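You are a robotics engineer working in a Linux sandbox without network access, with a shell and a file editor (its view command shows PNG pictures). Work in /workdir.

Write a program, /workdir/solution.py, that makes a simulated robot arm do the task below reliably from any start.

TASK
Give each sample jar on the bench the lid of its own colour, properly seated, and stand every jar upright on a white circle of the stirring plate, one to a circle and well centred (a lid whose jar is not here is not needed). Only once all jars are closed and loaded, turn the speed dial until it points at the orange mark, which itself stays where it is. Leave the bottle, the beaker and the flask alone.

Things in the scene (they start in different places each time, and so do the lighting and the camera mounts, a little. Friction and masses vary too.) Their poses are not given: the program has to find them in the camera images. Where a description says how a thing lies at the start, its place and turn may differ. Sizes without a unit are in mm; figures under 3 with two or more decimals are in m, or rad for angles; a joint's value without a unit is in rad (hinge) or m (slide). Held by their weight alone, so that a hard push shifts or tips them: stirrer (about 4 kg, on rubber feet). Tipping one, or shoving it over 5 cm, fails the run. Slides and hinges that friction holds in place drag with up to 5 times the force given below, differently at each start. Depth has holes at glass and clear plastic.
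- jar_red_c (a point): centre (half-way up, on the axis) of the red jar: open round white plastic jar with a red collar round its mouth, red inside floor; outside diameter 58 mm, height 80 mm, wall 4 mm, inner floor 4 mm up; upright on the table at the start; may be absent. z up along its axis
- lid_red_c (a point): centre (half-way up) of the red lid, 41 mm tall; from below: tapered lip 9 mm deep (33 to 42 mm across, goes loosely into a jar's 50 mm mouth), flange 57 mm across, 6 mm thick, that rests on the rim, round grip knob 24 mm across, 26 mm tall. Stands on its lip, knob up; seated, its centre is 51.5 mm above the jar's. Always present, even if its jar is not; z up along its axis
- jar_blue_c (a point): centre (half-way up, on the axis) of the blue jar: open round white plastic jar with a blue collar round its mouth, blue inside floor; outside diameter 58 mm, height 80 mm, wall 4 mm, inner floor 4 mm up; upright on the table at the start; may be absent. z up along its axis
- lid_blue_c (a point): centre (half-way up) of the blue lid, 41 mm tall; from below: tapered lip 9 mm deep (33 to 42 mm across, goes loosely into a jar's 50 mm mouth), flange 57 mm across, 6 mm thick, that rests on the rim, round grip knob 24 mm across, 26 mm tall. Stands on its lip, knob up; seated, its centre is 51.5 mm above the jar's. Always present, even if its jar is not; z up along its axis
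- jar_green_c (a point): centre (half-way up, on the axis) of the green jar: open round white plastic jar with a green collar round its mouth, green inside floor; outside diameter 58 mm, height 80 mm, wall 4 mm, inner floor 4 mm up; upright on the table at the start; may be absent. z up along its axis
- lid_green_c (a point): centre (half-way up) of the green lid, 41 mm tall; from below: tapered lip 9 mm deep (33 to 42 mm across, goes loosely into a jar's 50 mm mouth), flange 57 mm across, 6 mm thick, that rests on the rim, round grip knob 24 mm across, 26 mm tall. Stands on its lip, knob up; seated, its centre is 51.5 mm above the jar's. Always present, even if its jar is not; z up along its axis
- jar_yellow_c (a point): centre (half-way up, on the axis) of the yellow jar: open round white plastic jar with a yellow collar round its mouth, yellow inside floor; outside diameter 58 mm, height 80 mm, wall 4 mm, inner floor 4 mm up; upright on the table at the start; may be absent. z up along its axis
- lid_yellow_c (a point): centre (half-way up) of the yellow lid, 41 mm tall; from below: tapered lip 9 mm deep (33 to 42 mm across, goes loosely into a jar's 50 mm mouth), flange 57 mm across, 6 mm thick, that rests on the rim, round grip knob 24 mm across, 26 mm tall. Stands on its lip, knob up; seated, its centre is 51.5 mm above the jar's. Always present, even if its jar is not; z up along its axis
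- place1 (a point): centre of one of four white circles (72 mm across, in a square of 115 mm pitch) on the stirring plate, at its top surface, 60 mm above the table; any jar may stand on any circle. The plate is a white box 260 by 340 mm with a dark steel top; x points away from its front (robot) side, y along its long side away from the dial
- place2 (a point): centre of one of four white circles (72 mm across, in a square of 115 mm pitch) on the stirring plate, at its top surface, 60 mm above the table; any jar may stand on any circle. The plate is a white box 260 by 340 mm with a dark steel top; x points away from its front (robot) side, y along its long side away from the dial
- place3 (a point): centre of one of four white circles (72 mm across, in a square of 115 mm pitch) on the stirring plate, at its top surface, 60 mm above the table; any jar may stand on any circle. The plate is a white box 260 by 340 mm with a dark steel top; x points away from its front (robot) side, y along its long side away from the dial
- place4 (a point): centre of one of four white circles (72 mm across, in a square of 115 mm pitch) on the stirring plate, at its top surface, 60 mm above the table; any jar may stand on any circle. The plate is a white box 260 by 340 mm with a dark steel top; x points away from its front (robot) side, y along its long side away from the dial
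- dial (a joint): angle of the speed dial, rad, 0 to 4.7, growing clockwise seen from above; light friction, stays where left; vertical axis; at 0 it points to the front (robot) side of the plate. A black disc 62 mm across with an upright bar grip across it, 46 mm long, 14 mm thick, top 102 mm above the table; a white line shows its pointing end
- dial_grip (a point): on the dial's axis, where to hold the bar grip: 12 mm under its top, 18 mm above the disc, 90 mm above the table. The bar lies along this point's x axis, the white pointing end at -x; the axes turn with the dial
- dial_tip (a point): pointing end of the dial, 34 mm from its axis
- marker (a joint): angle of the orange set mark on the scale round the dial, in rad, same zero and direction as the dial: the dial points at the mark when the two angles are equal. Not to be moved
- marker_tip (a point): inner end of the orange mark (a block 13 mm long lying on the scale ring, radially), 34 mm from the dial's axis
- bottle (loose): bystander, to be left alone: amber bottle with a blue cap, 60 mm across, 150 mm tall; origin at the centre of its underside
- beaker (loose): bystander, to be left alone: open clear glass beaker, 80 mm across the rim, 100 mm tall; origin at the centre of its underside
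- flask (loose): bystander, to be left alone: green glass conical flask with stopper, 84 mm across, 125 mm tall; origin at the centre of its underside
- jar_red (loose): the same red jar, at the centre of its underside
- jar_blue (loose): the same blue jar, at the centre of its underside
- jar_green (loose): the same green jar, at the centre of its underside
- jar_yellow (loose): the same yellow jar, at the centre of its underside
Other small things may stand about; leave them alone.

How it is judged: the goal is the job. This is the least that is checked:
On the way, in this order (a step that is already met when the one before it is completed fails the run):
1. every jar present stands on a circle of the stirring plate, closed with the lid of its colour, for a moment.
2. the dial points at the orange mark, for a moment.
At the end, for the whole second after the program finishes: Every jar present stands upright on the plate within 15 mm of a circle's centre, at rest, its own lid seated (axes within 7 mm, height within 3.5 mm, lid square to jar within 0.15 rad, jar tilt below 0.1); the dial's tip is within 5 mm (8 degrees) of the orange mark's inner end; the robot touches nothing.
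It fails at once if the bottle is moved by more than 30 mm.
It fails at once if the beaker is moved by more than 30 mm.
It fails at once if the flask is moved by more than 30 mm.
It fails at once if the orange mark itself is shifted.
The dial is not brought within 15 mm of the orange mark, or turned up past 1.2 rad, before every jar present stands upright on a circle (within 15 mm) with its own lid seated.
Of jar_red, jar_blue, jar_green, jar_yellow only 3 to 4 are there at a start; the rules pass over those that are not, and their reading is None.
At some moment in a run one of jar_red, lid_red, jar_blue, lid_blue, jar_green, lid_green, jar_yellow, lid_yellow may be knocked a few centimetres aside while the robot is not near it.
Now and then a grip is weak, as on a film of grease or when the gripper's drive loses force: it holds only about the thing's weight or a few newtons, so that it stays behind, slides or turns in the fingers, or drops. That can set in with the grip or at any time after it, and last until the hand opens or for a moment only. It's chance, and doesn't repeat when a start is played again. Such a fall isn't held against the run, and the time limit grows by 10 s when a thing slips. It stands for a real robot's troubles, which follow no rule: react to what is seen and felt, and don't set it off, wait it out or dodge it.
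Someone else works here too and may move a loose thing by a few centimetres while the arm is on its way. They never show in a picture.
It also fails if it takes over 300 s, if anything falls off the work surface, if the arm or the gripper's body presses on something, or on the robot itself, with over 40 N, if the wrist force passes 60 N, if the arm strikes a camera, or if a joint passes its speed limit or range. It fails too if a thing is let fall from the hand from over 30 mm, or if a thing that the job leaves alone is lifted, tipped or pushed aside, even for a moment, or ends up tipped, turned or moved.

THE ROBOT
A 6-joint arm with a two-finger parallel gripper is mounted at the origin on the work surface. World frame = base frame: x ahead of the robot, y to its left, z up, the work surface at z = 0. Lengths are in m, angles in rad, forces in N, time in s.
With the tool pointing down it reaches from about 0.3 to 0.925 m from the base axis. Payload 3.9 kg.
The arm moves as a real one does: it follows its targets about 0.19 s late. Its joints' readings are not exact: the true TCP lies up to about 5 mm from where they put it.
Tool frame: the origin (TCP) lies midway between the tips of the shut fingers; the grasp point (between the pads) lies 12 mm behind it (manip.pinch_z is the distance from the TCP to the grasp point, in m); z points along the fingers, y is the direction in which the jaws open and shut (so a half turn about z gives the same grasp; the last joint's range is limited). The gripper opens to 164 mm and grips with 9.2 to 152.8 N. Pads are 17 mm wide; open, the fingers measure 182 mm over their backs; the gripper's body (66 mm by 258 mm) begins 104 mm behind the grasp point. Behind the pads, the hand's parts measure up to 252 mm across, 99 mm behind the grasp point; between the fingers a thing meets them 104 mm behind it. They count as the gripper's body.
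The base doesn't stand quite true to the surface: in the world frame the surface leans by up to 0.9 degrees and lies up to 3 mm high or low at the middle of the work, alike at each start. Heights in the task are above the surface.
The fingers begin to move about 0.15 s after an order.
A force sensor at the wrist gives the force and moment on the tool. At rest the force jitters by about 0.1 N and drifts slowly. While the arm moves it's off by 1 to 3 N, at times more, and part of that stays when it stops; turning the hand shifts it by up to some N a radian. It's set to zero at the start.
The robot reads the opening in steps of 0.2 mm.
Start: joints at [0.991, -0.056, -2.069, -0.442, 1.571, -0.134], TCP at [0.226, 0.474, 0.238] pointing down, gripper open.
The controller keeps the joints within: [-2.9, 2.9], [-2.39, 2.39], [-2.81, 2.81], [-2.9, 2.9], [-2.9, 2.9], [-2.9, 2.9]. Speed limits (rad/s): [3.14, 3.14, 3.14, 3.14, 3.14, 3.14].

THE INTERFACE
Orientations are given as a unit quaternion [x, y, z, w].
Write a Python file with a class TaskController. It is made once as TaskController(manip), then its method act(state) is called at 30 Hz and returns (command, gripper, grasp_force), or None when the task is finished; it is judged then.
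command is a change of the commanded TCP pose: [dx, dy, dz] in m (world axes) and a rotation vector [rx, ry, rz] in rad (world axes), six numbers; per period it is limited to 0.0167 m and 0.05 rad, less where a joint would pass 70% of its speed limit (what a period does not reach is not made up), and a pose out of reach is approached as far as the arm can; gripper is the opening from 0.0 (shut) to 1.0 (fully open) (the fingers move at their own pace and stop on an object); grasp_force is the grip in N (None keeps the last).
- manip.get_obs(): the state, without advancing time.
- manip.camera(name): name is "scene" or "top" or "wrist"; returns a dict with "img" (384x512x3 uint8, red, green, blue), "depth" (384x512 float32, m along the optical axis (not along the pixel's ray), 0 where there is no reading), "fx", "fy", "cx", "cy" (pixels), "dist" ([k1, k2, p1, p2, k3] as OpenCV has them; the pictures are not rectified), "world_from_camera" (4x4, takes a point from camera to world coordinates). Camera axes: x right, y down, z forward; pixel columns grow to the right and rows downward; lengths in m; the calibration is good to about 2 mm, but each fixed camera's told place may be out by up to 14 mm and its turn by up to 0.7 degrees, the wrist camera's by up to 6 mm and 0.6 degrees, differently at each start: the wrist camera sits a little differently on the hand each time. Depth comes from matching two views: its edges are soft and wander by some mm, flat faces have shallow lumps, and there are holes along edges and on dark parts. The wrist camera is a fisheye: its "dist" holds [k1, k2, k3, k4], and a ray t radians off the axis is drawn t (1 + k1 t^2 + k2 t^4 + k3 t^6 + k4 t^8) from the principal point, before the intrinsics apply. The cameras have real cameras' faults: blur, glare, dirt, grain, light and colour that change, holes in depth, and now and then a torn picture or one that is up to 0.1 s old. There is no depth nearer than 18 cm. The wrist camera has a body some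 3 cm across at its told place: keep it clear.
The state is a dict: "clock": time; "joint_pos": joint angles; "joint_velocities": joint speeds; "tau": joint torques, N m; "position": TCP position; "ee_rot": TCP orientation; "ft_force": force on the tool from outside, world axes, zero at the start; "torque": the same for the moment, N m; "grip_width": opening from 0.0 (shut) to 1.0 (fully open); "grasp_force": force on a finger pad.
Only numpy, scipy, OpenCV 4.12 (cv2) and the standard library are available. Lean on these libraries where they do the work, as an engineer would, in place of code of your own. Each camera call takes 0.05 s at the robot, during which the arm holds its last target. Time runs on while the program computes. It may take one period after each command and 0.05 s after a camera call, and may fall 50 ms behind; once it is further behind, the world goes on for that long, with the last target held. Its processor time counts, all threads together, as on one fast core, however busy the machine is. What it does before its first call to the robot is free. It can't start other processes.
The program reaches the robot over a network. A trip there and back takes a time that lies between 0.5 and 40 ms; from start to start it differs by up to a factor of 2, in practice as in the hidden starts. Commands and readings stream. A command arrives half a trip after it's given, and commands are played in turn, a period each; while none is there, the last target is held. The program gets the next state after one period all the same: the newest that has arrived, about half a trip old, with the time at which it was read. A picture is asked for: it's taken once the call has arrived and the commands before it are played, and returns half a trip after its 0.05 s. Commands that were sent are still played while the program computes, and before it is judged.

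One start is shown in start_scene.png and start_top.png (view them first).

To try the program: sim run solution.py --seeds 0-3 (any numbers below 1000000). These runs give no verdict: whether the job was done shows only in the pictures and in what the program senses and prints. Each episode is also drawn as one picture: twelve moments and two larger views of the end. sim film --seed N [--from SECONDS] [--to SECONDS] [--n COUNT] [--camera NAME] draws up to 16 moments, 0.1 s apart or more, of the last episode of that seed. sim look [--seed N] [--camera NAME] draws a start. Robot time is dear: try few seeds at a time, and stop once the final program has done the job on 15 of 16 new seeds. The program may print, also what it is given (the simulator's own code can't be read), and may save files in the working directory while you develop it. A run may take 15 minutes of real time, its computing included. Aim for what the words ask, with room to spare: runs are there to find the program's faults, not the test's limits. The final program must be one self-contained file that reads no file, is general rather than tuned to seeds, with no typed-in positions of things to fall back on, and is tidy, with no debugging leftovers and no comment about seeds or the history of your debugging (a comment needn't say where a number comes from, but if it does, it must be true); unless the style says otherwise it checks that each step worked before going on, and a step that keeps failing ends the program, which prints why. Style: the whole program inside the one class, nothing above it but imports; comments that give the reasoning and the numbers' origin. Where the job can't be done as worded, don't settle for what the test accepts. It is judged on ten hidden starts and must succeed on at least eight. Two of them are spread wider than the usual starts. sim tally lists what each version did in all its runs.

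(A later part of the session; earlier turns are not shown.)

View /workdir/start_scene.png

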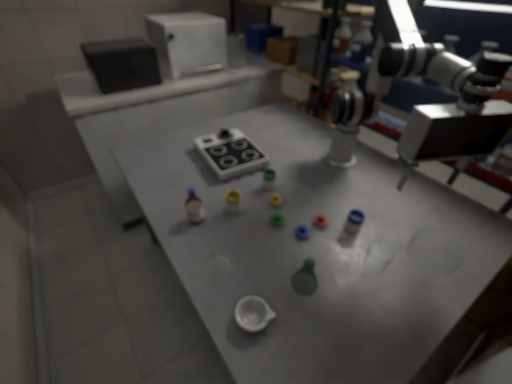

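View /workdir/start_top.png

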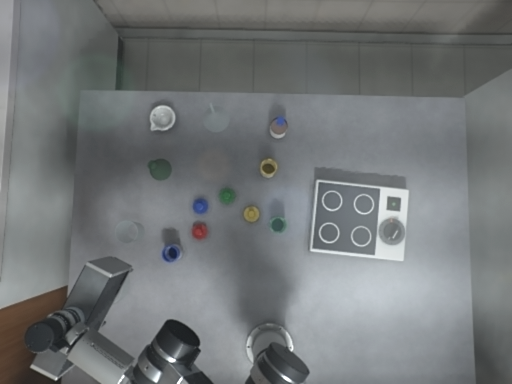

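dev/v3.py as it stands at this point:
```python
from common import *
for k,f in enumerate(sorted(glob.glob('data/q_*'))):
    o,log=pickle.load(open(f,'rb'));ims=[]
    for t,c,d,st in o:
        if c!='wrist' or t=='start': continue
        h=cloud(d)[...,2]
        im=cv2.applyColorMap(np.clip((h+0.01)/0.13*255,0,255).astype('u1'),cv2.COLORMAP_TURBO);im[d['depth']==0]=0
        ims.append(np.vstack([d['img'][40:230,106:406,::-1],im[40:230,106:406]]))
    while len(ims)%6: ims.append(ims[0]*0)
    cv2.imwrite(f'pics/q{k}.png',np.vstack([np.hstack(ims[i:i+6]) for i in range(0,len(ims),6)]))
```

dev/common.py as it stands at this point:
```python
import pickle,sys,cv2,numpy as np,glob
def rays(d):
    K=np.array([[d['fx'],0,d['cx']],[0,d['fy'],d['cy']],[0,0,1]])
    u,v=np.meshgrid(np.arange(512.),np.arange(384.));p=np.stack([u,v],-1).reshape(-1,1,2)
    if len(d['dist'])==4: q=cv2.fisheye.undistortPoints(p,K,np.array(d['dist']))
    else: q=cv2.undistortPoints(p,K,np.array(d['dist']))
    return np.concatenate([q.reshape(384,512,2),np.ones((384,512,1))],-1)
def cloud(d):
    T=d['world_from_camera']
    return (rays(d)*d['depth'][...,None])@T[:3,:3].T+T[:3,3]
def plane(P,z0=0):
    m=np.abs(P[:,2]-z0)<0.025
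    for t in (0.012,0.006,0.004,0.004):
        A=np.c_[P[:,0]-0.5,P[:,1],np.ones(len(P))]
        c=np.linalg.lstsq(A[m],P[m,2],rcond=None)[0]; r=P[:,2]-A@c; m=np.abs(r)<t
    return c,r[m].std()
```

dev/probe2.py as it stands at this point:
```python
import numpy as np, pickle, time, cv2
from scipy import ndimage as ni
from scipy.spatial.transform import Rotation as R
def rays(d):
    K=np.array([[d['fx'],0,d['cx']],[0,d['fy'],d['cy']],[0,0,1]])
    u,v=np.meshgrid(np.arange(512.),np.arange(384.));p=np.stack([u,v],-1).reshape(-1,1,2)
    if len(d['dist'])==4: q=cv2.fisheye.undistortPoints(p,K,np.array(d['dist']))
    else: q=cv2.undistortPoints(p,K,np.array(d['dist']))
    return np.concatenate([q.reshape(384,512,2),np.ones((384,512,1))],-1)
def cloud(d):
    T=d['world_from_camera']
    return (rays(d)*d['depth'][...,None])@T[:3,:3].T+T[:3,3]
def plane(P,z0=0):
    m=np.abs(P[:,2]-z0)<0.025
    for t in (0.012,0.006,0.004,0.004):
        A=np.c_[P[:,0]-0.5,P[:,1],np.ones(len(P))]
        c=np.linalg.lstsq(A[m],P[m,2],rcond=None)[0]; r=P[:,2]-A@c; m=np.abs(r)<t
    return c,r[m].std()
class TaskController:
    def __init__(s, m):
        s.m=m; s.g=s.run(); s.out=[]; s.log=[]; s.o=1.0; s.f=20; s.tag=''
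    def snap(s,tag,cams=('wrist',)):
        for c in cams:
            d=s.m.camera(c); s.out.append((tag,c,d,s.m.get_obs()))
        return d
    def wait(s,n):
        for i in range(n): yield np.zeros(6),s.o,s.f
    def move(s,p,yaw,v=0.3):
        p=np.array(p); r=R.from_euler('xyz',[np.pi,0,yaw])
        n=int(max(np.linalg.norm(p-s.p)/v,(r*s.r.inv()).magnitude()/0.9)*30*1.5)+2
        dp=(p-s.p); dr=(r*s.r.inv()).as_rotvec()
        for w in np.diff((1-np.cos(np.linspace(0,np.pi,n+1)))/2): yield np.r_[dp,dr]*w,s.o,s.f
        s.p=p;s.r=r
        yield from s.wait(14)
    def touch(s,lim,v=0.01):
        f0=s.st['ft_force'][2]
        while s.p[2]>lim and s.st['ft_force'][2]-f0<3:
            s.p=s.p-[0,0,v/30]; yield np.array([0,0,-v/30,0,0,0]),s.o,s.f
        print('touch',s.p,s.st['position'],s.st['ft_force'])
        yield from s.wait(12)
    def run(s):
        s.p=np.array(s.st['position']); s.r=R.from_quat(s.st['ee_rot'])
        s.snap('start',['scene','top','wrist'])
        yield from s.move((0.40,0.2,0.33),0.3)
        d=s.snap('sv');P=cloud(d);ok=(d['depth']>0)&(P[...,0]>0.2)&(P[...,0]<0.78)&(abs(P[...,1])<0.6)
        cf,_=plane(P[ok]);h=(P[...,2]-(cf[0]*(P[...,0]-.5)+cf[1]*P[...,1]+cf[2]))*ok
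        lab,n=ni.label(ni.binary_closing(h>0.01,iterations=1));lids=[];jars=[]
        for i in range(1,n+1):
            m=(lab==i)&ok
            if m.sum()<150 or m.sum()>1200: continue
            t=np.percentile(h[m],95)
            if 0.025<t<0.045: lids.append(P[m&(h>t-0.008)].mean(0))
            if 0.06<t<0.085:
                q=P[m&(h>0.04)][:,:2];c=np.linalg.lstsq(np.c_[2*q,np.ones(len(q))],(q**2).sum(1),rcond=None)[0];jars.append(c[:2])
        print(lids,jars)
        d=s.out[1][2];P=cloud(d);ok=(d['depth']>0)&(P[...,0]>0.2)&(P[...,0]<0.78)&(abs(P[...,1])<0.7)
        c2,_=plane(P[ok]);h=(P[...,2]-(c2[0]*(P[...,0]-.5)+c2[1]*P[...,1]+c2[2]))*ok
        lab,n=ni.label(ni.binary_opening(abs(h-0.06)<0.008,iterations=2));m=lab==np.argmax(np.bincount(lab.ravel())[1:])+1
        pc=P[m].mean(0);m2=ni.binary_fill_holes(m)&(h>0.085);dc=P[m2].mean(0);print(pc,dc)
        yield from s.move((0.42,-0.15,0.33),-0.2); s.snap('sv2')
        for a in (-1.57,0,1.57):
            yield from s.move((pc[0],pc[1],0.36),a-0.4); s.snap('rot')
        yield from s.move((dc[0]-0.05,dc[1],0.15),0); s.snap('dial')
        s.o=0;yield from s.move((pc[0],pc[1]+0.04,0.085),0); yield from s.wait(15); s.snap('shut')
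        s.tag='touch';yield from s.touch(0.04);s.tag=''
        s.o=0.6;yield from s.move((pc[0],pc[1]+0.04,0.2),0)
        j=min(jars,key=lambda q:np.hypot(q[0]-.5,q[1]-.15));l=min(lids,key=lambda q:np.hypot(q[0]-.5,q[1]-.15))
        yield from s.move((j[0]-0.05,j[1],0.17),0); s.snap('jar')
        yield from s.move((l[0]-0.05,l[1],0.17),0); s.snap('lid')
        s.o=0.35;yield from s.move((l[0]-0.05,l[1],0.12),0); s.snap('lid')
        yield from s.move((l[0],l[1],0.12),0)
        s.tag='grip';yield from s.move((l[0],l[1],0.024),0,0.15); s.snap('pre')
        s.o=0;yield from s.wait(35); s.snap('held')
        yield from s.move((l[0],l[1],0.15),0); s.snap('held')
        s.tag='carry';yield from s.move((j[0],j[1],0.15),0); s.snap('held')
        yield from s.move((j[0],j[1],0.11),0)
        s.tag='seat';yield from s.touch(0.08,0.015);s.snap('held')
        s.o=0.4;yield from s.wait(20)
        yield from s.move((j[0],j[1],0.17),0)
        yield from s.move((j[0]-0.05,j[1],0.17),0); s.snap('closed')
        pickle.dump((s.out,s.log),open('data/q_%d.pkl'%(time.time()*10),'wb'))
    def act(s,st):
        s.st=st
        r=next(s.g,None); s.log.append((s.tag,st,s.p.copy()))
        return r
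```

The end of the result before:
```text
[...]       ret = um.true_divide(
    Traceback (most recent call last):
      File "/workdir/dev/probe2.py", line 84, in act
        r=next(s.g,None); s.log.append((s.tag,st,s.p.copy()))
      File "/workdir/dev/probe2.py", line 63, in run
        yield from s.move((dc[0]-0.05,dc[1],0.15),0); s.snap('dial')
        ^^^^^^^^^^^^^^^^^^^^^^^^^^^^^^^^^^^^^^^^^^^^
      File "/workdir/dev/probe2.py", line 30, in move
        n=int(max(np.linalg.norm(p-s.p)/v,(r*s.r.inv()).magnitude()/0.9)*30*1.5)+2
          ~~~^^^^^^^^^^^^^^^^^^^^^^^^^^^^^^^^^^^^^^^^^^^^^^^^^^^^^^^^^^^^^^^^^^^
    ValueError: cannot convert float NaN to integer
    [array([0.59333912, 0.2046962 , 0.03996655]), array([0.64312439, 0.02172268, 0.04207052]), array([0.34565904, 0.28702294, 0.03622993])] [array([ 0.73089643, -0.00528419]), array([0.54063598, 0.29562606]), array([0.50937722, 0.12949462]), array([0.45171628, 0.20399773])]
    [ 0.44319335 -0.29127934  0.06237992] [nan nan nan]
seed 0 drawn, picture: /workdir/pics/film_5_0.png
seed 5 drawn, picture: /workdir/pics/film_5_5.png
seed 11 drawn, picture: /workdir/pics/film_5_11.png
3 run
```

```bash
cd /workdir; python3 - <<'E'
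s=open('dev/probe2.py').read()
s=s.replace("m2=ni.binary_fill_holes(m)&(h>0.085);dc=P[m2].mean(0);print(pc,dc)","")
s=s.replace("yield from s.move((0.42,-0.15,0.33),-0.2); s.snap('sv2')","yield from s.move((0.40,-0.25,0.33),-0.2); d=s.snap('sv2');P=cloud(d);m2=(d['depth']>0)&(np.linalg.norm(P-pc,axis=-1)<0.22)&(P[...,2]>0.088)&(P[...,1]<pc[1]);dc=np.median(P[m2],0);print(dc)")
open('dev/probe2.py','w').write(s)
E
sim run dev/probe2.py --seeds 0; sim run dev/probe2.py --seeds 5,11; python3 dev/v3.py
```

View /workdir/pics/q0.png

View /workdir/pics/q1.png

```text
seed 0: stopped at 22.48 s: the force at the wrist passed 60 N (22.48 s, 0.07 s of it while the program computed)
  peaks (forces smoothed over 0.04 s; joint_speed as a share of its limit): {'wrist_N': 60.76, 'joint_speed': 0.3}
  printed:
    [array([0.67677984, 0.21440518, 0.04330255]), array([0.53352354, 0.23008913, 0.04356978]), array([0.46505123, 0.44725214, 0.04315839]), array([0.49272414, 0.31362824, 0.04307225])] [array([0.62114208, 0.29251086]), array([0.59749257, 0.15922646]), array([0.44128936, 0.20302899]), array([0.3812944 , 0.33634817])]
    [ 0.4284393  -0.40303484  0.10427779]
    touch [ 0.48037204 -0.24444629  0.062     ] [ 0.48055748 -0.24436062  0.06445567] [-7.21509075  4.88632173 13.57076212]
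seed 0 drawn, picture: /workdir/pics/film_6_0.png
1 run
seed 5: ran (40.4 s, 0.07 s of it while the program computed)
  peaks (forces smoothed over 0.04 s; joint_speed as a share of its limit): {'wrist_N': 58.29, 'joint_speed': 0.33}
  printed:
    [array([0.65774958, 0.05895424, 0.03663386]), array([0.61273422, 0.13549686, 0.03694459]), array([0.38666963, 0.21888336, 0.03521091]), array([0.31090841, 0.34491566, 0.03424756])] [array([0.67083002, 0.21091735]), array([0.61917006, 0.37249639]), array([0.76530571, 0.01645623]), array([0.53944267, 0.21688433]), array([0.45088465, 0.40109564])]
    [ 0.50575312 -0.31505843  0.10029217]
    touch [ 0.53742423 -0.14498311  0.06166667] [ 0.53759783 -0.14486981  0.06407933] [-5.54709896  2.59810157 10.6773323 ]
    touch [0.53944267 0.21688433 0.0915    ] [0.53962017 0.21708685 0.09491586] [-2.82514886 -1.63207308 10.07847458]
seed 11: stopped at 22.54 s: the force at the wrist passed 60 N (22.54 s, 0.07 s of it while the program computed)
  peaks (forces smoothed over 0.04 s; joint_speed as a share of its limit): {'wrist_N': 60.46, 'joint_speed': 0.29}
  printed:
    [array([0.59333912, 0.2046962 , 0.03996655]), array([0.64312439, 0.02172268, 0.04207052]), array([0.34565904, 0.28702294, 0.03622993])] [array([ 0.73089643, -0.00528419]), array([0.54063598, 0.29562606]), array([0.50937722, 0.12949462]), array([0.45171628, 0.20399773])]
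    [ 0.4007291  -0.41988236  0.10243976]
    touch [ 0.44319335 -0.25127934  0.062     ] [ 0.44335544 -0.25118254  0.06439911] [-5.25346847  3.9939828  10.59775019]
seed 5 drawn, picture: /workdir/pics/film_8_5.png
seed 11 drawn, picture: /workdir/pics/film_8_11.png
2 run
```

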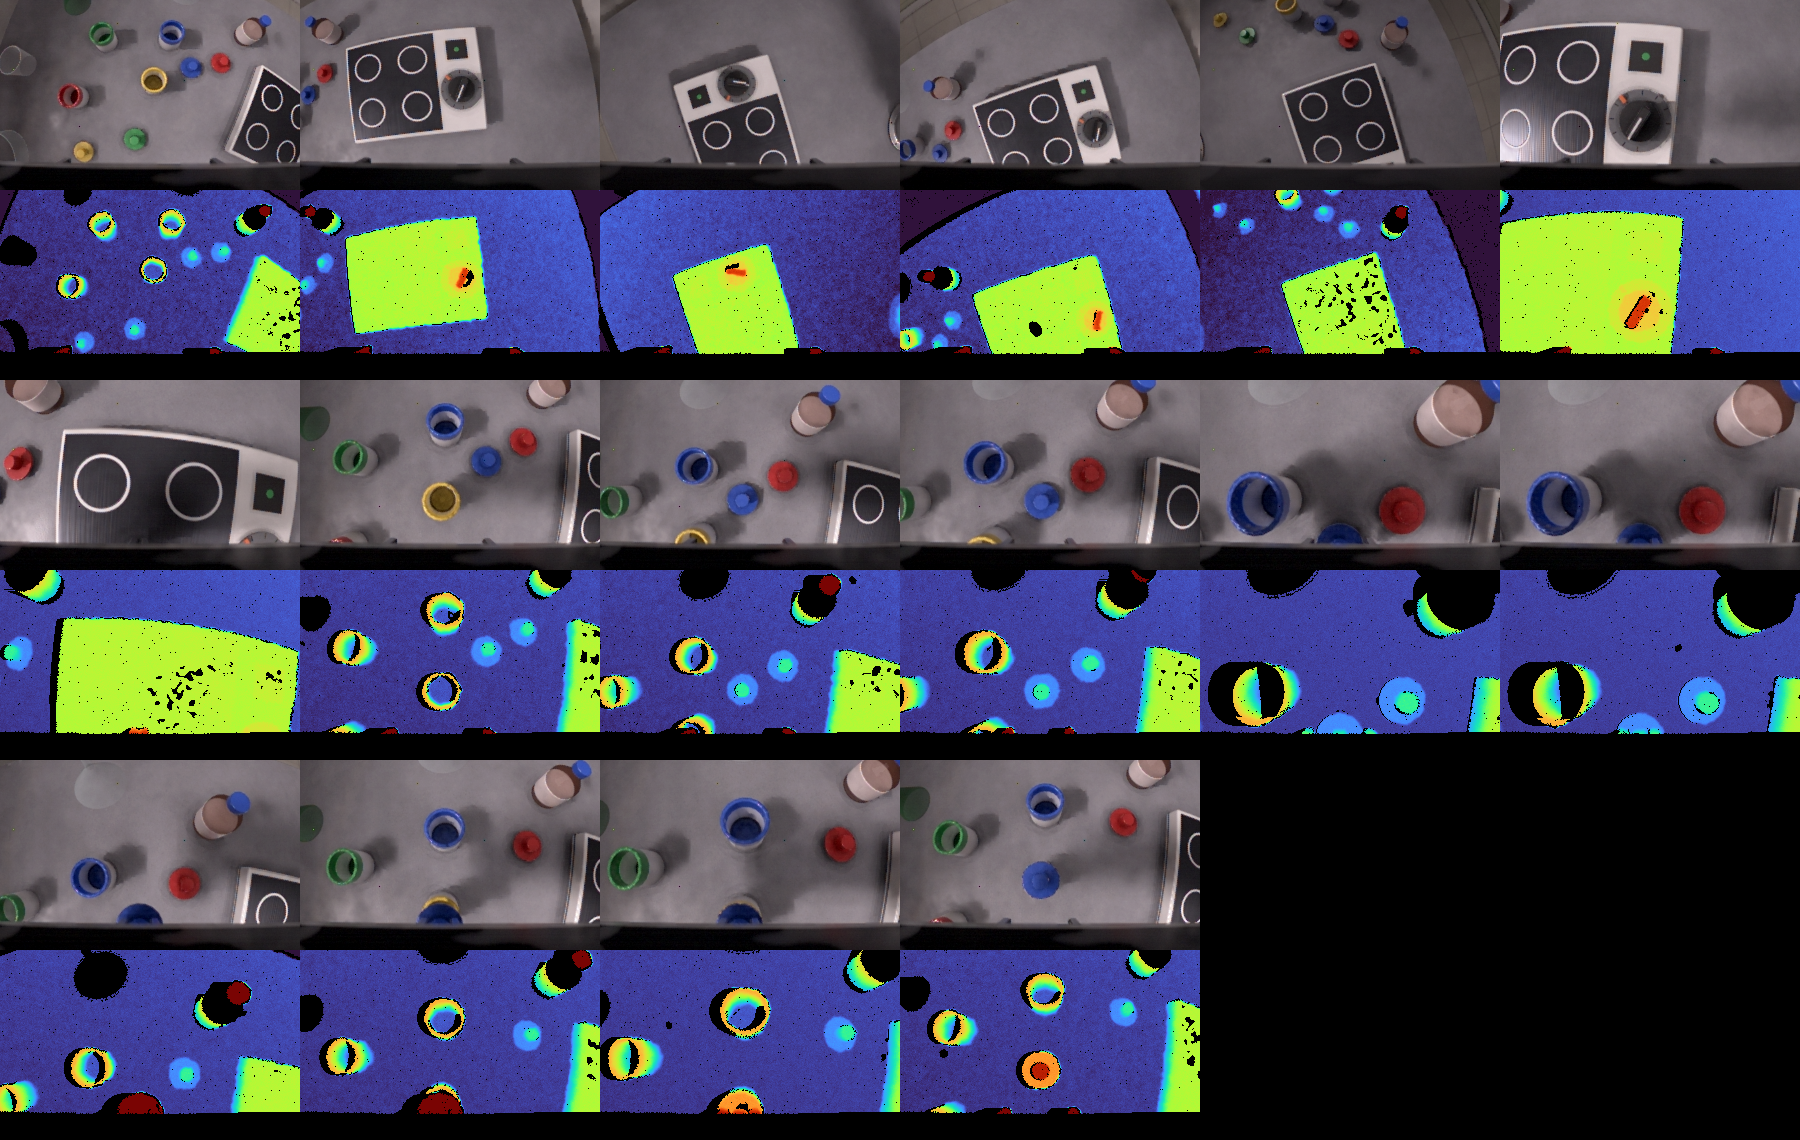

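```text
The path /workdir/pics/q1.png does not exist. Please provide a valid path.
```

```bash
cd /workdir; cat > dev/l.py <<'E'
from common import *
np.set_printoptions(precision=4,suppress=True,linewidth=200)
o,log=pickle.load(open(sorted(glob.glob('data/q_*'))[0],'rb'))
for tag,n,st in (('touch',20,1),('grip',150,2),('carry',200,4),('seat',150,2)):
    L=[x for x in log if x[0]==tag][-n:][::st]
    if tag=='seat':L=L[:38]
    print(tag)
    for _,s,p in L: print('%.2f'%s['clock'],p[2].round(4),s['position'],s['ft_force'].round(2),s['torque'].round(3),round(s['grip_width']*164,1),round(s['grasp_force'],1))
E
python3 dev/l.py
```

```text
touch
22.06 0.064 [ 0.5375 -0.1448  0.0666] [ 0.56 -0.39 -0.02] [-0.044 -0.043 -0.007] 0.4 0.0
22.09 0.0637 [ 0.5375 -0.1448  0.0663] [ 0.77 -0.12 -0.09] [-0.037 -0.036 -0.017] 0.4 0.0
22.12 0.0633 [ 0.5375 -0.1448  0.066 ] [ 0.47  0.24 -0.19] [-0.03  -0.032 -0.007] 0.4 0.0
22.16 0.063 [ 0.5375 -0.1448  0.0656] [ 0.62  0.03 -0.04] [-0.031 -0.04  -0.015] 0.4 0.0
22.19 0.0627 [ 0.5375 -0.1448  0.0653] [ 0.61 -0.07  0.16] [-0.043 -0.036 -0.012] 0.4 0.0
22.23 0.0623 [ 0.5375 -0.1448  0.065 ] [ 0.74 -0.    0.  ] [-0.036 -0.045 -0.019] 0.4 0.0
22.26 0.062 [ 0.5375 -0.1448  0.0646] [0.5  0.14 0.39] [-0.034 -0.035 -0.019] 0.4 0.0
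22.29 0.0617 [ 0.5375 -0.1448  0.0643] [0.53 0.31 0.12] [-0.025 -0.035 -0.02 ] 0.4 0.0
22.32 0.0617 [ 0.5376 -0.1449  0.0641] [-5.55  2.6  10.68] [ 0.659  1.709 -0.045] 0.4 5.3
22.36 0.0617 [ 0.5377 -0.1449  0.064 ] [-14.21   5.48  22.61] [ 1.401  4.025 -0.046] 0.4 11.2
22.39 0.0617 [ 0.5377 -0.1449  0.0639] [-19.89   7.66  31.23] [ 2.039  5.636 -0.043] 0.4 15.5
22.43 0.0617 [ 0.5378 -0.1449  0.0639] [-24.64   9.39  38.08] [ 2.537  6.949 -0.043] 0.4 18.9
22.46 0.0617 [ 0.5378 -0.1449  0.0638] [-27.88  10.45  42.67] [ 2.864  7.855 -0.042] 0.4 21.2
22.49 0.0617 [ 0.5378 -0.1449  0.0638] [-30.22  11.23  45.74] [ 3.076  8.461 -0.039] 0.4 22.8
22.52 0.0617 [ 0.5378 -0.1449  0.0638] [-31.64  11.63  47.58] [ 3.212  8.856 -0.041] 0.4 23.8
22.56 0.0617 [ 0.5378 -0.1449  0.0638] [-32.52  11.95  48.93] [ 3.306  9.125 -0.043] 0.4 24.4
22.59 0.0617 [ 0.5379 -0.145   0.0638] [-26.02   9.59  42.57] [ 2.678  7.319 -0.042] 0.4 21.1
22.62 0.0617 [ 0.538  -0.145   0.0638] [-26.92  10.39  43.17] [ 2.849  7.527 -0.049] 0.4 21.5
22.66 0.0617 [ 0.5381 -0.145   0.0638] [-26.94  10.69  43.85] [ 2.893  7.541 -0.06 ] 0.4 21.9
22.69 0.0617 [ 0.5381 -0.145   0.0638] [-26.99  10.81  43.99] [ 2.921  7.548 -0.056] 0.4 21.9
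grip
29.09 0.12 [0.6123 0.1357 0.1202] [ 0.48 -0.35 -0.4 ] [-0.032 -0.04  -0.005] 57.3 0.0
29.16 0.12 [0.6125 0.1357 0.1203] [ 0.26 -0.14 -0.19] [-0.034 -0.038 -0.004] 57.3 0.0
29.23 0.12 [0.6126 0.1357 0.1202] [ 0.67 -0.08  0.36] [-0.028 -0.05  -0.008] 57.3 0.0
29.29 0.12 [0.6126 0.1357 0.1195] [-0.13 -0.12 -0.19] [-0.025  0.016 -0.015] 57.3 0.0
29.36 0.12 [0.6135 0.1358 0.1184] [-0.21 -0.44  1.21] [-0.037 -0.046  0.009] 57.3 0.0
29.43 0.12 [0.6138 0.1358 0.1152] [ 0.14 -0.45  0.4 ] [-0.03  -0.037 -0.011] 57.3 0.0
29.49 0.12 [0.6136 0.1358 0.11  ] [0.11 0.35 1.08] [-0.038 -0.02  -0.004] 57.3 0.0
29.56 0.12 [0.6134 0.1358 0.1032] [ 0.99 -0.18  0.61] [-0.027 -0.021 -0.014] 57.3 0.0
29.62 0.12 [0.6133 0.1358 0.0952] [0.45 0.   0.5 ] [-0.04  -0.022 -0.003] 57.3 0.0
29.69 0.12 [0.6133 0.1358 0.0864] [ 0.15  0.07 -0.27] [-0.027 -0.019 -0.004] 57.3 0.0
29.76 0.12 [0.6133 0.1358 0.077 ] [-0.32  0.1  -0.56] [-0.036 -0.025 -0.001] 57.3 0.0
29.82 0.12 [0.6132 0.1358 0.0674] [-0.42 -0.45 -0.36] [-0.03  -0.017 -0.003] 57.3 0.0
29.89 0.12 [0.6131 0.1357 0.058 ] [-0.66 -0.8   0.06] [-0.034 -0.035 -0.016] 57.3 0.0
29.96 0.12 [0.613  0.1357 0.0492] [ 1.88 -0.08 -0.45] [-0.042 -0.05  -0.013] 57.3 0.0
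30.02 0.12 [0.6129 0.1357 0.0414] [ 0.44 -0.82 -0.42] [-0.031 -0.019 -0.   ] 57.3 0.0
30.09 0.024 [0.6128 0.1357 0.035 ] [ 0.42  0.64 -0.25] [-0.033 -0.033 -0.006] 57.3 0.0
30.16 0.024 [0.6127 0.1356 0.0303] [ 0.79 -0.54 -1.12] [-0.039 -0.041 -0.008] 57.3 0.0
30.23 0.024 [0.6127 0.1356 0.0274] [ 0.2   0.57 -0.29] [-0.028 -0.017 -0.007] 57.3 0.0
30.29 0.024 [0.6128 0.1356 0.0259] [ 0.4   0.08 -0.03] [-0.024 -0.034 -0.014] 57.3 0.0
30.36 0.024 [0.6129 0.1356 0.0252] [ 0.37  0.14 -0.02] [-0.022 -0.044 -0.013] 57.3 0.0
30.43 0.024 [0.613  0.1357 0.0249] [0.52 0.02 0.13] [-0.018 -0.04  -0.018] 57.3 0.0
30.49 0.024 [0.613  0.1357 0.0247] [ 0.64 -0.12  0.09] [-0.024 -0.044 -0.019] 57.3 0.0
30.56 0.024 [0.613  0.1357 0.0246] [0.76 0.06 0.21] [-0.018 -0.042 -0.021] 57.3 0.0
30.71 0.024 [0.6129 0.1356 0.0244] [ 0.67 -0.04  0.14] [-0.018 -0.039 -0.013] 57.3 0.0
30.77 0.024 [0.6129 0.1356 0.0244] [0.6  0.01 0.14] [-0.021 -0.035 -0.021] 57.3 0.0
30.84 0.024 [0.6129 0.1356 0.0244] [ 0.59 -0.13  0.1 ] [-0.017 -0.04  -0.013] 56.4 0.0
30.91 0.024 [0.6129 0.1356 0.0243] [ 0.64 -0.14  0.11] [-0.027 -0.05  -0.022] 49.3 0.0
30.98 0.024 [0.6129 0.1356 0.0243] [ 0.59 -0.07  0.  ] [-0.03  -0.039 -0.024] 40.1 0.0
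31.04 0.024 [0.6128 0.1356 0.0243] [ 0.65 -0.05 -0.04] [-0.02  -0.046 -0.018] 30.2 0.0
31.11 0.024 [0.6129 0.1356 0.0243] [0.5  0.01 0.25] [-0.031 -0.024 -0.016] 23.5 20.0
31.18 0.024 [0.6129 0.1356 0.0243] [0.53 0.02 0.13] [-0.019 -0.021 -0.016] 23.5 20.0
31.24 0.024 [0.6128 0.1356 0.0243] [ 0.57 -0.09  0.19] [-0.023 -0.02  -0.014] 23.5 20.0
31.31 0.024 [0.6128 0.1356 0.0243] [0.54 0.02 0.18] [-0.019 -0.022 -0.02 ] 23.5 20.0
31.38 0.024 [0.6129 0.1356 0.0243] [ 0.57 -0.08  0.18] [-0.017 -0.016 -0.017] 23.5 20.0
31.44 0.024 [0.6129 0.1356 0.0243] [ 0.58 -0.04  0.23] [-0.014 -0.018 -0.015] 23.5 20.0
31.51 0.024 [0.6129 0.1356 0.0243] [ 0.47 -0.03  0.15] [-0.019 -0.026 -0.013] 23.5 20.0
31.57 0.024 [0.6128 0.1356 0.0243] [ 0.5  -0.01  0.12] [-0.022 -0.026 -0.016] 23.5 20.0
31.64 0.024 [0.6129 0.1356 0.0243] [ 0.55 -0.08  0.19] [-0.015 -0.024 -0.022] 23.5 20.0
31.71 0.024 [0.6129 0.1356 0.0243] [0.49 0.02 0.15] [-0.02  -0.024 -0.012] 23.5 20.0
31.77 0.024 [0.6129 0.1356 0.0243] [ 0.47 -0.08  0.13] [-0.019 -0.02  -0.017] 23.5 20.0
31.92 0.024 [0.6129 0.1356 0.0243] [ 0.48 -0.04  0.15] [-0.013 -0.023 -0.018] 23.5 20.0
31.98 0.024 [0.6129 0.1356 0.0243] [ 0.45 -0.08  0.1 ] [-0.014 -0.018 -0.018] 23.5 20.0
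32.05 0.024 [0.6126 0.1356 0.0245] [ 0.91 -0.18 -1.61] [-0.01  -0.101 -0.012] 23.5 20.0
32.12 0.024 [0.6114 0.1355 0.0269] [-0.41 -0.03 -3.77] [-0.034  0.002 -0.006] 23.5 20.0
32.18 0.024 [0.6109 0.1354 0.0338] [ 0.16 -0.05 -4.19] [-0.038 -0.024 -0.005] 23.5 20.0
32.25 0.024 [0.6113 0.1355 0.0453] [ 1.37 -0.01 -2.39] [-0.044 -0.042 -0.007] 23.5 20.0
32.32 0.024 [0.6117 0.1355 0.0601] [ 2.19  1.5  -1.43] [-0.028 -0.053 -0.009] 23.5 20.0
32.38 0.024 [0.6123 0.1356 0.0773] [ 1.72 -0.34 -2.39] [-0.031 -0.054 -0.007] 23.5 20.0
32.45 0.024 [0.6127 0.1356 0.0952] [ 0.97  1.44 -0.02] [-0.028 -0.045 -0.006] 23.5 20.0
32.52 0.024 [0.6131 0.1357 0.1122] [ 0.01 -0.6   0.55] [-0.029 -0.05  -0.005] 23.5 20.0
32.58 0.15 [0.6132 0.1357 0.1267] [ 0.94 -0.06  2.11] [-0.031 -0.036 -0.005] 23.5 20.0
32.65 0.15 [0.6132 0.1357 0.1372] [ 0.7  -0.21  1.7 ] [-0.034 -0.048 -0.014] 23.5 20.0
32.72 0.15 [0.613  0.1357 0.1434] [ 0.07 -0.19  0.04] [-0.047 -0.033 -0.008] 23.5 20.0
32.78 0.15 [0.6126 0.1356 0.1464] [ 0.98 -0.41 -0.39] [-0.044 -0.036 -0.013] 23.5 20.0
32.85 0.15 [0.6124 0.1356 0.1478] [ 0.69 -0.14 -0.86] [-0.056 -0.043 -0.01 ] 23.5 20.0
32.92 0.15 [0.6124 0.1356 0.1486] [ 0.68 -0.43 -0.8 ] [-0.05  -0.06  -0.006] 23.5 20.0
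32.98 0.15 [0.6124 0.1356 0.1491] [ 0.59 -0.09 -0.34] [-0.031 -0.043 -0.008] 23.5 20.0
carry
33.02 0.15 [0.6124 0.1356 0.1493] [ 0.43 -0.04 -0.54] [-0.042 -0.038 -0.015] 23.5 20.0
33.23 0.15 [0.6126 0.1356 0.15  ] [ 0.91 -0.89 -1.07] [-0.131 -0.085 -0.019] 23.5 20.0
33.36 0.15 [0.6082 0.1409 0.1508] [ 1.23 -2.85 -0.41] [-0.239 -0.208 -0.003] 23.5 20.0
33.49 0.15 [0.5923 0.1588 0.1506] [-0.05 -1.46  0.01] [-0.156 -0.122 -0.001] 23.5 20.0
33.62 0.15 [0.5703 0.1837 0.1506] [ 1.2  -0.55  0.55] [ 0.025  0.011 -0.009] 23.5 20.0
33.76 0.15 [0.5514 0.2046 0.1506] [-0.34  0.42 -0.68] [ 0.156  0.117 -0.01 ] 23.5 20.0
33.89 0.15 [0.5428 0.2138 0.1505] [-0.93  0.24 -0.72] [ 0.072  0.057 -0.004] 23.5 20.0
34.02 0.15 [0.5404 0.2161 0.1504] [ 0.12 -0.19  0.44] [ 0.005 -0.007 -0.008] 23.5 20.0
34.16 0.15 [0.5399 0.2166 0.1503] [ 0.5   0.05 -0.27] [-0.016 -0.042 -0.011] 23.5 20.0
34.38 0.15 [0.5398 0.2168 0.1502] [-0.09 -0.28  0.91] [-0.037  0.003 -0.005] 23.5 20.0
34.51 0.11 [0.5406 0.2172 0.1398] [0.58 0.28 2.  ] [-0.023 -0.038 -0.001] 23.5 20.0
34.64 0.11 [0.5396 0.2169 0.1204] [ 0.73 -0.65 -2.84] [-0.033 -0.014 -0.006] 23.5 20.0
34.77 0.11 [0.5395 0.2169 0.1131] [ 0.6  -0.71 -1.  ] [-0.039 -0.027 -0.004] 23.5 20.0
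34.91 0.11 [0.5398 0.217  0.1114] [ 0.51 -0.3  -0.39] [-0.021 -0.035 -0.005] 23.5 20.0
seat
34.98 0.1095 [0.5398 0.217  0.111 ] [ 0.5   0.06 -0.48] [-0.026 -0.024 -0.011] 23.5 20.0
35.04 0.1085 [0.5397 0.217  0.1108] [ 0.36 -0.04 -0.46] [-0.019 -0.032 -0.006] 23.5 20.0
35.11 0.1075 [0.5397 0.217  0.1106] [ 0.36  0.01 -0.26] [-0.034 -0.025 -0.008] 23.5 20.0
35.17 0.1065 [0.5397 0.2171 0.11  ] [ 0.65 -0.11 -0.5 ] [-0.038 -0.043 -0.004] 23.5 20.0
35.24 0.1055 [0.5396 0.2171 0.1092] [ 0.43 -0.37 -0.62] [-0.044 -0.039  0.   ] 23.5 20.0
35.31 0.1045 [0.5396 0.217  0.1083] [ 0.75 -0.24 -0.43] [-0.033 -0.034 -0.007] 23.5 20.0
35.38 0.1035 [0.5396 0.217  0.1073] [ 0.02  0.11 -0.36] [-0.031 -0.026 -0.012] 23.5 20.0
35.44 0.1025 [0.5395 0.217  0.1063] [ 0.63  0.05 -0.32] [-0.016 -0.034 -0.011] 23.5 20.0
35.51 0.1015 [0.5395 0.217  0.1053] [ 0.57 -0.05 -0.42] [-0.018 -0.025 -0.008] 23.5 20.0
35.58 0.1005 [0.5395 0.2171 0.1043] [-0.16 -0.32 -0.11] [-0.019 -0.021 -0.002] 23.5 20.0
35.64 0.0995 [0.5395 0.2171 0.1033] [ 0.28 -0.39 -0.47] [-0.035 -0.037 -0.008] 23.5 20.0
35.71 0.0985 [0.5395 0.2171 0.1023] [ 0.11 -0.22 -0.18] [-0.02  -0.023 -0.007] 23.5 20.0
35.77 0.0975 [0.5395 0.2171 0.1013] [ 0.05 -0.11 -0.59] [-0.031 -0.018  0.001] 23.5 20.0
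35.84 0.0965 [0.5395 0.2171 0.1003] [ 0.6  -0.44 -0.27] [-0.025 -0.031 -0.009] 23.5 20.0
35.91 0.0955 [0.5395 0.2171 0.0993] [ 0.56 -0.13 -0.61] [-0.037 -0.04  -0.015] 23.5 20.0
35.98 0.0945 [0.5395 0.2171 0.0983] [ 0.54 -0.32 -0.2 ] [-0.021 -0.035 -0.015] 23.5 20.0
36.04 0.0935 [0.5395 0.2171 0.0973] [ 0.63  0.34 -0.67] [-0.026 -0.035 -0.013] 23.5 20.0
36.11 0.0925 [0.5395 0.2171 0.0963] [ 0.77  0.05 -0.56] [-0.019 -0.038 -0.015] 23.5 20.0
36.17 0.0915 [0.5395 0.2171 0.0953] [ 0.51  0.2  -0.43] [-0.026 -0.042 -0.011] 23.5 20.0
36.24 0.0915 [0.5401 0.2172 0.0949] [-2.76 -1.18 11.74] [-0.314  0.903 -0.009] 23.5 20.0
36.31 0.0915 [0.541  0.2174 0.0949] [-3.78 -1.23 17.83] [-0.439  1.295 -0.015] 23.5 20.0
36.38 0.0915 [0.5416 0.2176 0.0949] [-4.03 -1.8  20.08] [-0.417  1.336 -0.005] 23.5 20.0
36.44 0.0915 [0.5419 0.2177 0.0949] [-4.41 -1.6  21.57] [-0.463  1.457 -0.005] 23.5 20.0
36.51 0.0915 [0.5421 0.2178 0.0949] [-2.76 -0.89 18.03] [-0.245  0.969 -0.016] 23.5 20.0
36.58 0.0915 [0.5422 0.2178 0.0949] [-4.52 -1.72 22.07] [-0.468  1.441 -0.002] 23.5 20.0
36.72 0.0915 [0.5422 0.2178 0.0949] [-4.92 -1.87 22.4 ] [-0.511  1.542 -0.011] 23.5 20.0
36.78 0.0915 [0.5422 0.2178 0.0949] [-4.87 -1.91 22.42] [-0.528  1.555 -0.006] 23.5 20.0
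36.85 0.0915 [0.5422 0.2178 0.0949] [-4.89 -1.96 22.47] [-0.522  1.563 -0.01 ] 23.5 20.0
36.92 0.0915 [0.541  0.2175 0.0934] [-0.29 -0.53 -0.3 ] [-0.045  0.03  -0.006] 27.5 0.0
36.98 0.0915 [0.5399 0.2172 0.0922] [ 0.23 -0.19 -0.59] [-0.053  0.    -0.004] 36.1 0.0
37.05 0.0915 [0.5398 0.2171 0.092 ] [ 0.32 -0.39 -0.1 ] [-0.042 -0.025 -0.002] 45.7 0.0
37.12 0.0915 [0.5397 0.2171 0.0919] [ 0.46 -0.19 -0.13] [-0.033 -0.026 -0.007] 55.5 0.0
37.18 0.0915 [0.5396 0.2171 0.0918] [ 0.35 -0.29 -0.2 ] [-0.036 -0.031 -0.008] 62.9 0.0
37.25 0.0915 [0.5396 0.2171 0.0917] [ 0.39 -0.3  -0.04] [-0.036 -0.036 -0.002] 64.9 0.0
37.32 0.0915 [0.5395 0.2171 0.0917] [ 0.33 -0.25 -0.08] [-0.035 -0.03  -0.008] 65.4 0.0
37.38 0.0915 [0.5395 0.2171 0.0917] [ 0.35 -0.26 -0.08] [-0.037 -0.026 -0.001] 65.6 0.0
37.45 0.0915 [0.5394 0.217  0.0916] [ 0.28 -0.21  0.3 ] [-0.034 -0.045 -0.005] 65.6 0.0
37.52 0.0915 [0.5384 0.2168 0.0917] [ 0.62 -0.54 -1.4 ] [-0.057 -0.024  0.   ] 65.6 0.0
```

```bash
cd /workdir; cat >> dev/common.py <<'E'
def proj(d,P):
    T=d['world_from_camera'];q=(P.reshape(-1,3)-T[:3,3])@T[:3,:3]
    K=np.array([[d['fx'],0,d['cx']],[0,d['fy'],d['cy']],[0,0,1]]);z=np.zeros(3)
    if len(d['dist'])==4: uv=cv2.fisheye.projectPoints(q[None],z,z,K,d['dist'])[0]
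    else: uv=cv2.projectPoints(q,z,z,K,d['dist'])[0]
    return uv.reshape(*P.shape[:-1],2).astype('f4')
E
cat > dev/v4.py <<'E'
from common import *
o,log=pickle.load(open(sorted(glob.glob('data/q_*'))[0],'rb'))
def ortho(d,c,z,half,res):
    g=np.arange(-half,half,res);X,Y=np.meshgrid(-g,-g,indexing='ij');P=np.stack([X+c[0],Y+c[1],X*0+z],-1)
    uv=proj(d,P);h=cloud(d)[...,2].astype('f4');h[d['depth']==0]=-1
    H=cv2.remap(h,uv,None,0)
    return cv2.remap(d['img'][...,::-1].copy(),uv,None,cv2.INTER_CUBIC),cv2.applyColorMap(np.clip((H-z+0.008)/0.025*255,0,255).astype('u1'),cv2.COLORMAP_TURBO)
D={(t,c):d for t,c,d,_ in o}
a=ortho(D['sv2','wrist'],(0.537,-0.185),0.063,0.225,0.001)
b=ortho(D['dial','wrist'],(0.505,-0.315),0.066,0.075,0.001/3)
o2=pickle.load(open(sorted(glob.glob('data/probe*'))[1],'rb'));E={(t,c):d for t,c,d,_ in o2}
c=ortho(E['p4','wrist'],(0.43,-0.403),0.069,0.075,0.001/3)
e=ortho(E['start','top'],(0.43,-0.403),0.069,0.075,0.001/3)
f=ortho(E['start','scene'],(0.43,-0.403),0.069,0.075,0.001/3)
cv2.imwrite('pics/o.png',np.vstack([np.hstack([x[i][:450,:450] for x in (a,b,c,e)]) for i in (0,1)]))
cv2.imwrite('pics/o2.png',np.hstack([f[0],cv2.resize(E['p2','scene']['img'][0:150,280:430,::-1],(450,450),interpolation=2),cv2.resize(E['p4','scene']['img'][0:150,170:320,::-1],(450,450),interpolation=2)]))
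# kinematics
from scipy.optimize import least_squares
Q=np.array([s['joint_pos'] for _,s,_ in log]);P=np.array([s['position'] for _,s,_ in log])
def fk(x,Q):
    a=Q[:,1];b=a-Q[:,2]
    r=x[0]*np.sin(a)+x[1]*np.sin(b)+x[2];z=x[0]*np.cos(a)+x[1]*np.cos(b)+x[3]
    return np.c_[r*np.cos(Q[:,0])-x[4]*np.sin(Q[:,0]),r*np.sin(Q[:,0])+x[4]*np.cos(Q[:,0]),z]
r=least_squares(lambda x:(fk(x,Q)-P).ravel(),[.4,.4,.1,0,.07]);print(r.x,abs(r.fun).max());print(Q[::100].round(2), (Q[:,1]-Q[:,2]+Q[:,3])[::100])
E
python3 dev/v4.py
```

View /workdir/pics/o.png

View /workdir/pics/film_8_5.png

```text
[ 0.42305101  0.35546577  0.22297183 -0.03173033  0.07022274] 0.00226596281694047
[[ 0.99 -0.06 -2.07 -0.44  1.57 -0.13]
 [-0.07 -0.44 -2.07 -0.06  1.57 -0.2 ]
 [-0.57 -0.15 -1.84 -0.12  1.57  0.51]
 [-0.45 -0.03 -1.69 -0.09  1.57  0.7 ]
 [-0.46 -0.03 -1.69 -0.09  1.57 -1.05]
 [-0.72  0.13 -2.14 -0.7   1.57 -0.77]
 [-0.39  0.31 -2.23 -0.97  1.57 -0.39]
 [-0.39  0.07 -2.07 -0.57  1.57 -0.39]
 [ 0.12  0.17 -2.06 -0.66  1.57  0.12]
 [ 0.11  0.55 -2.06 -1.04  1.57  0.11]
 [ 0.26  0.27 -2.12 -0.82  1.57  0.26]
 [ 0.26  0.17 -2.05 -0.65  1.57  0.26]] [1.5716036  1.56938605 1.56884325 1.57082342 1.56999604 1.57016312
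 1.56985559 1.56943145 1.56902435 1.56996439 1.57059985 1.57170546]
```

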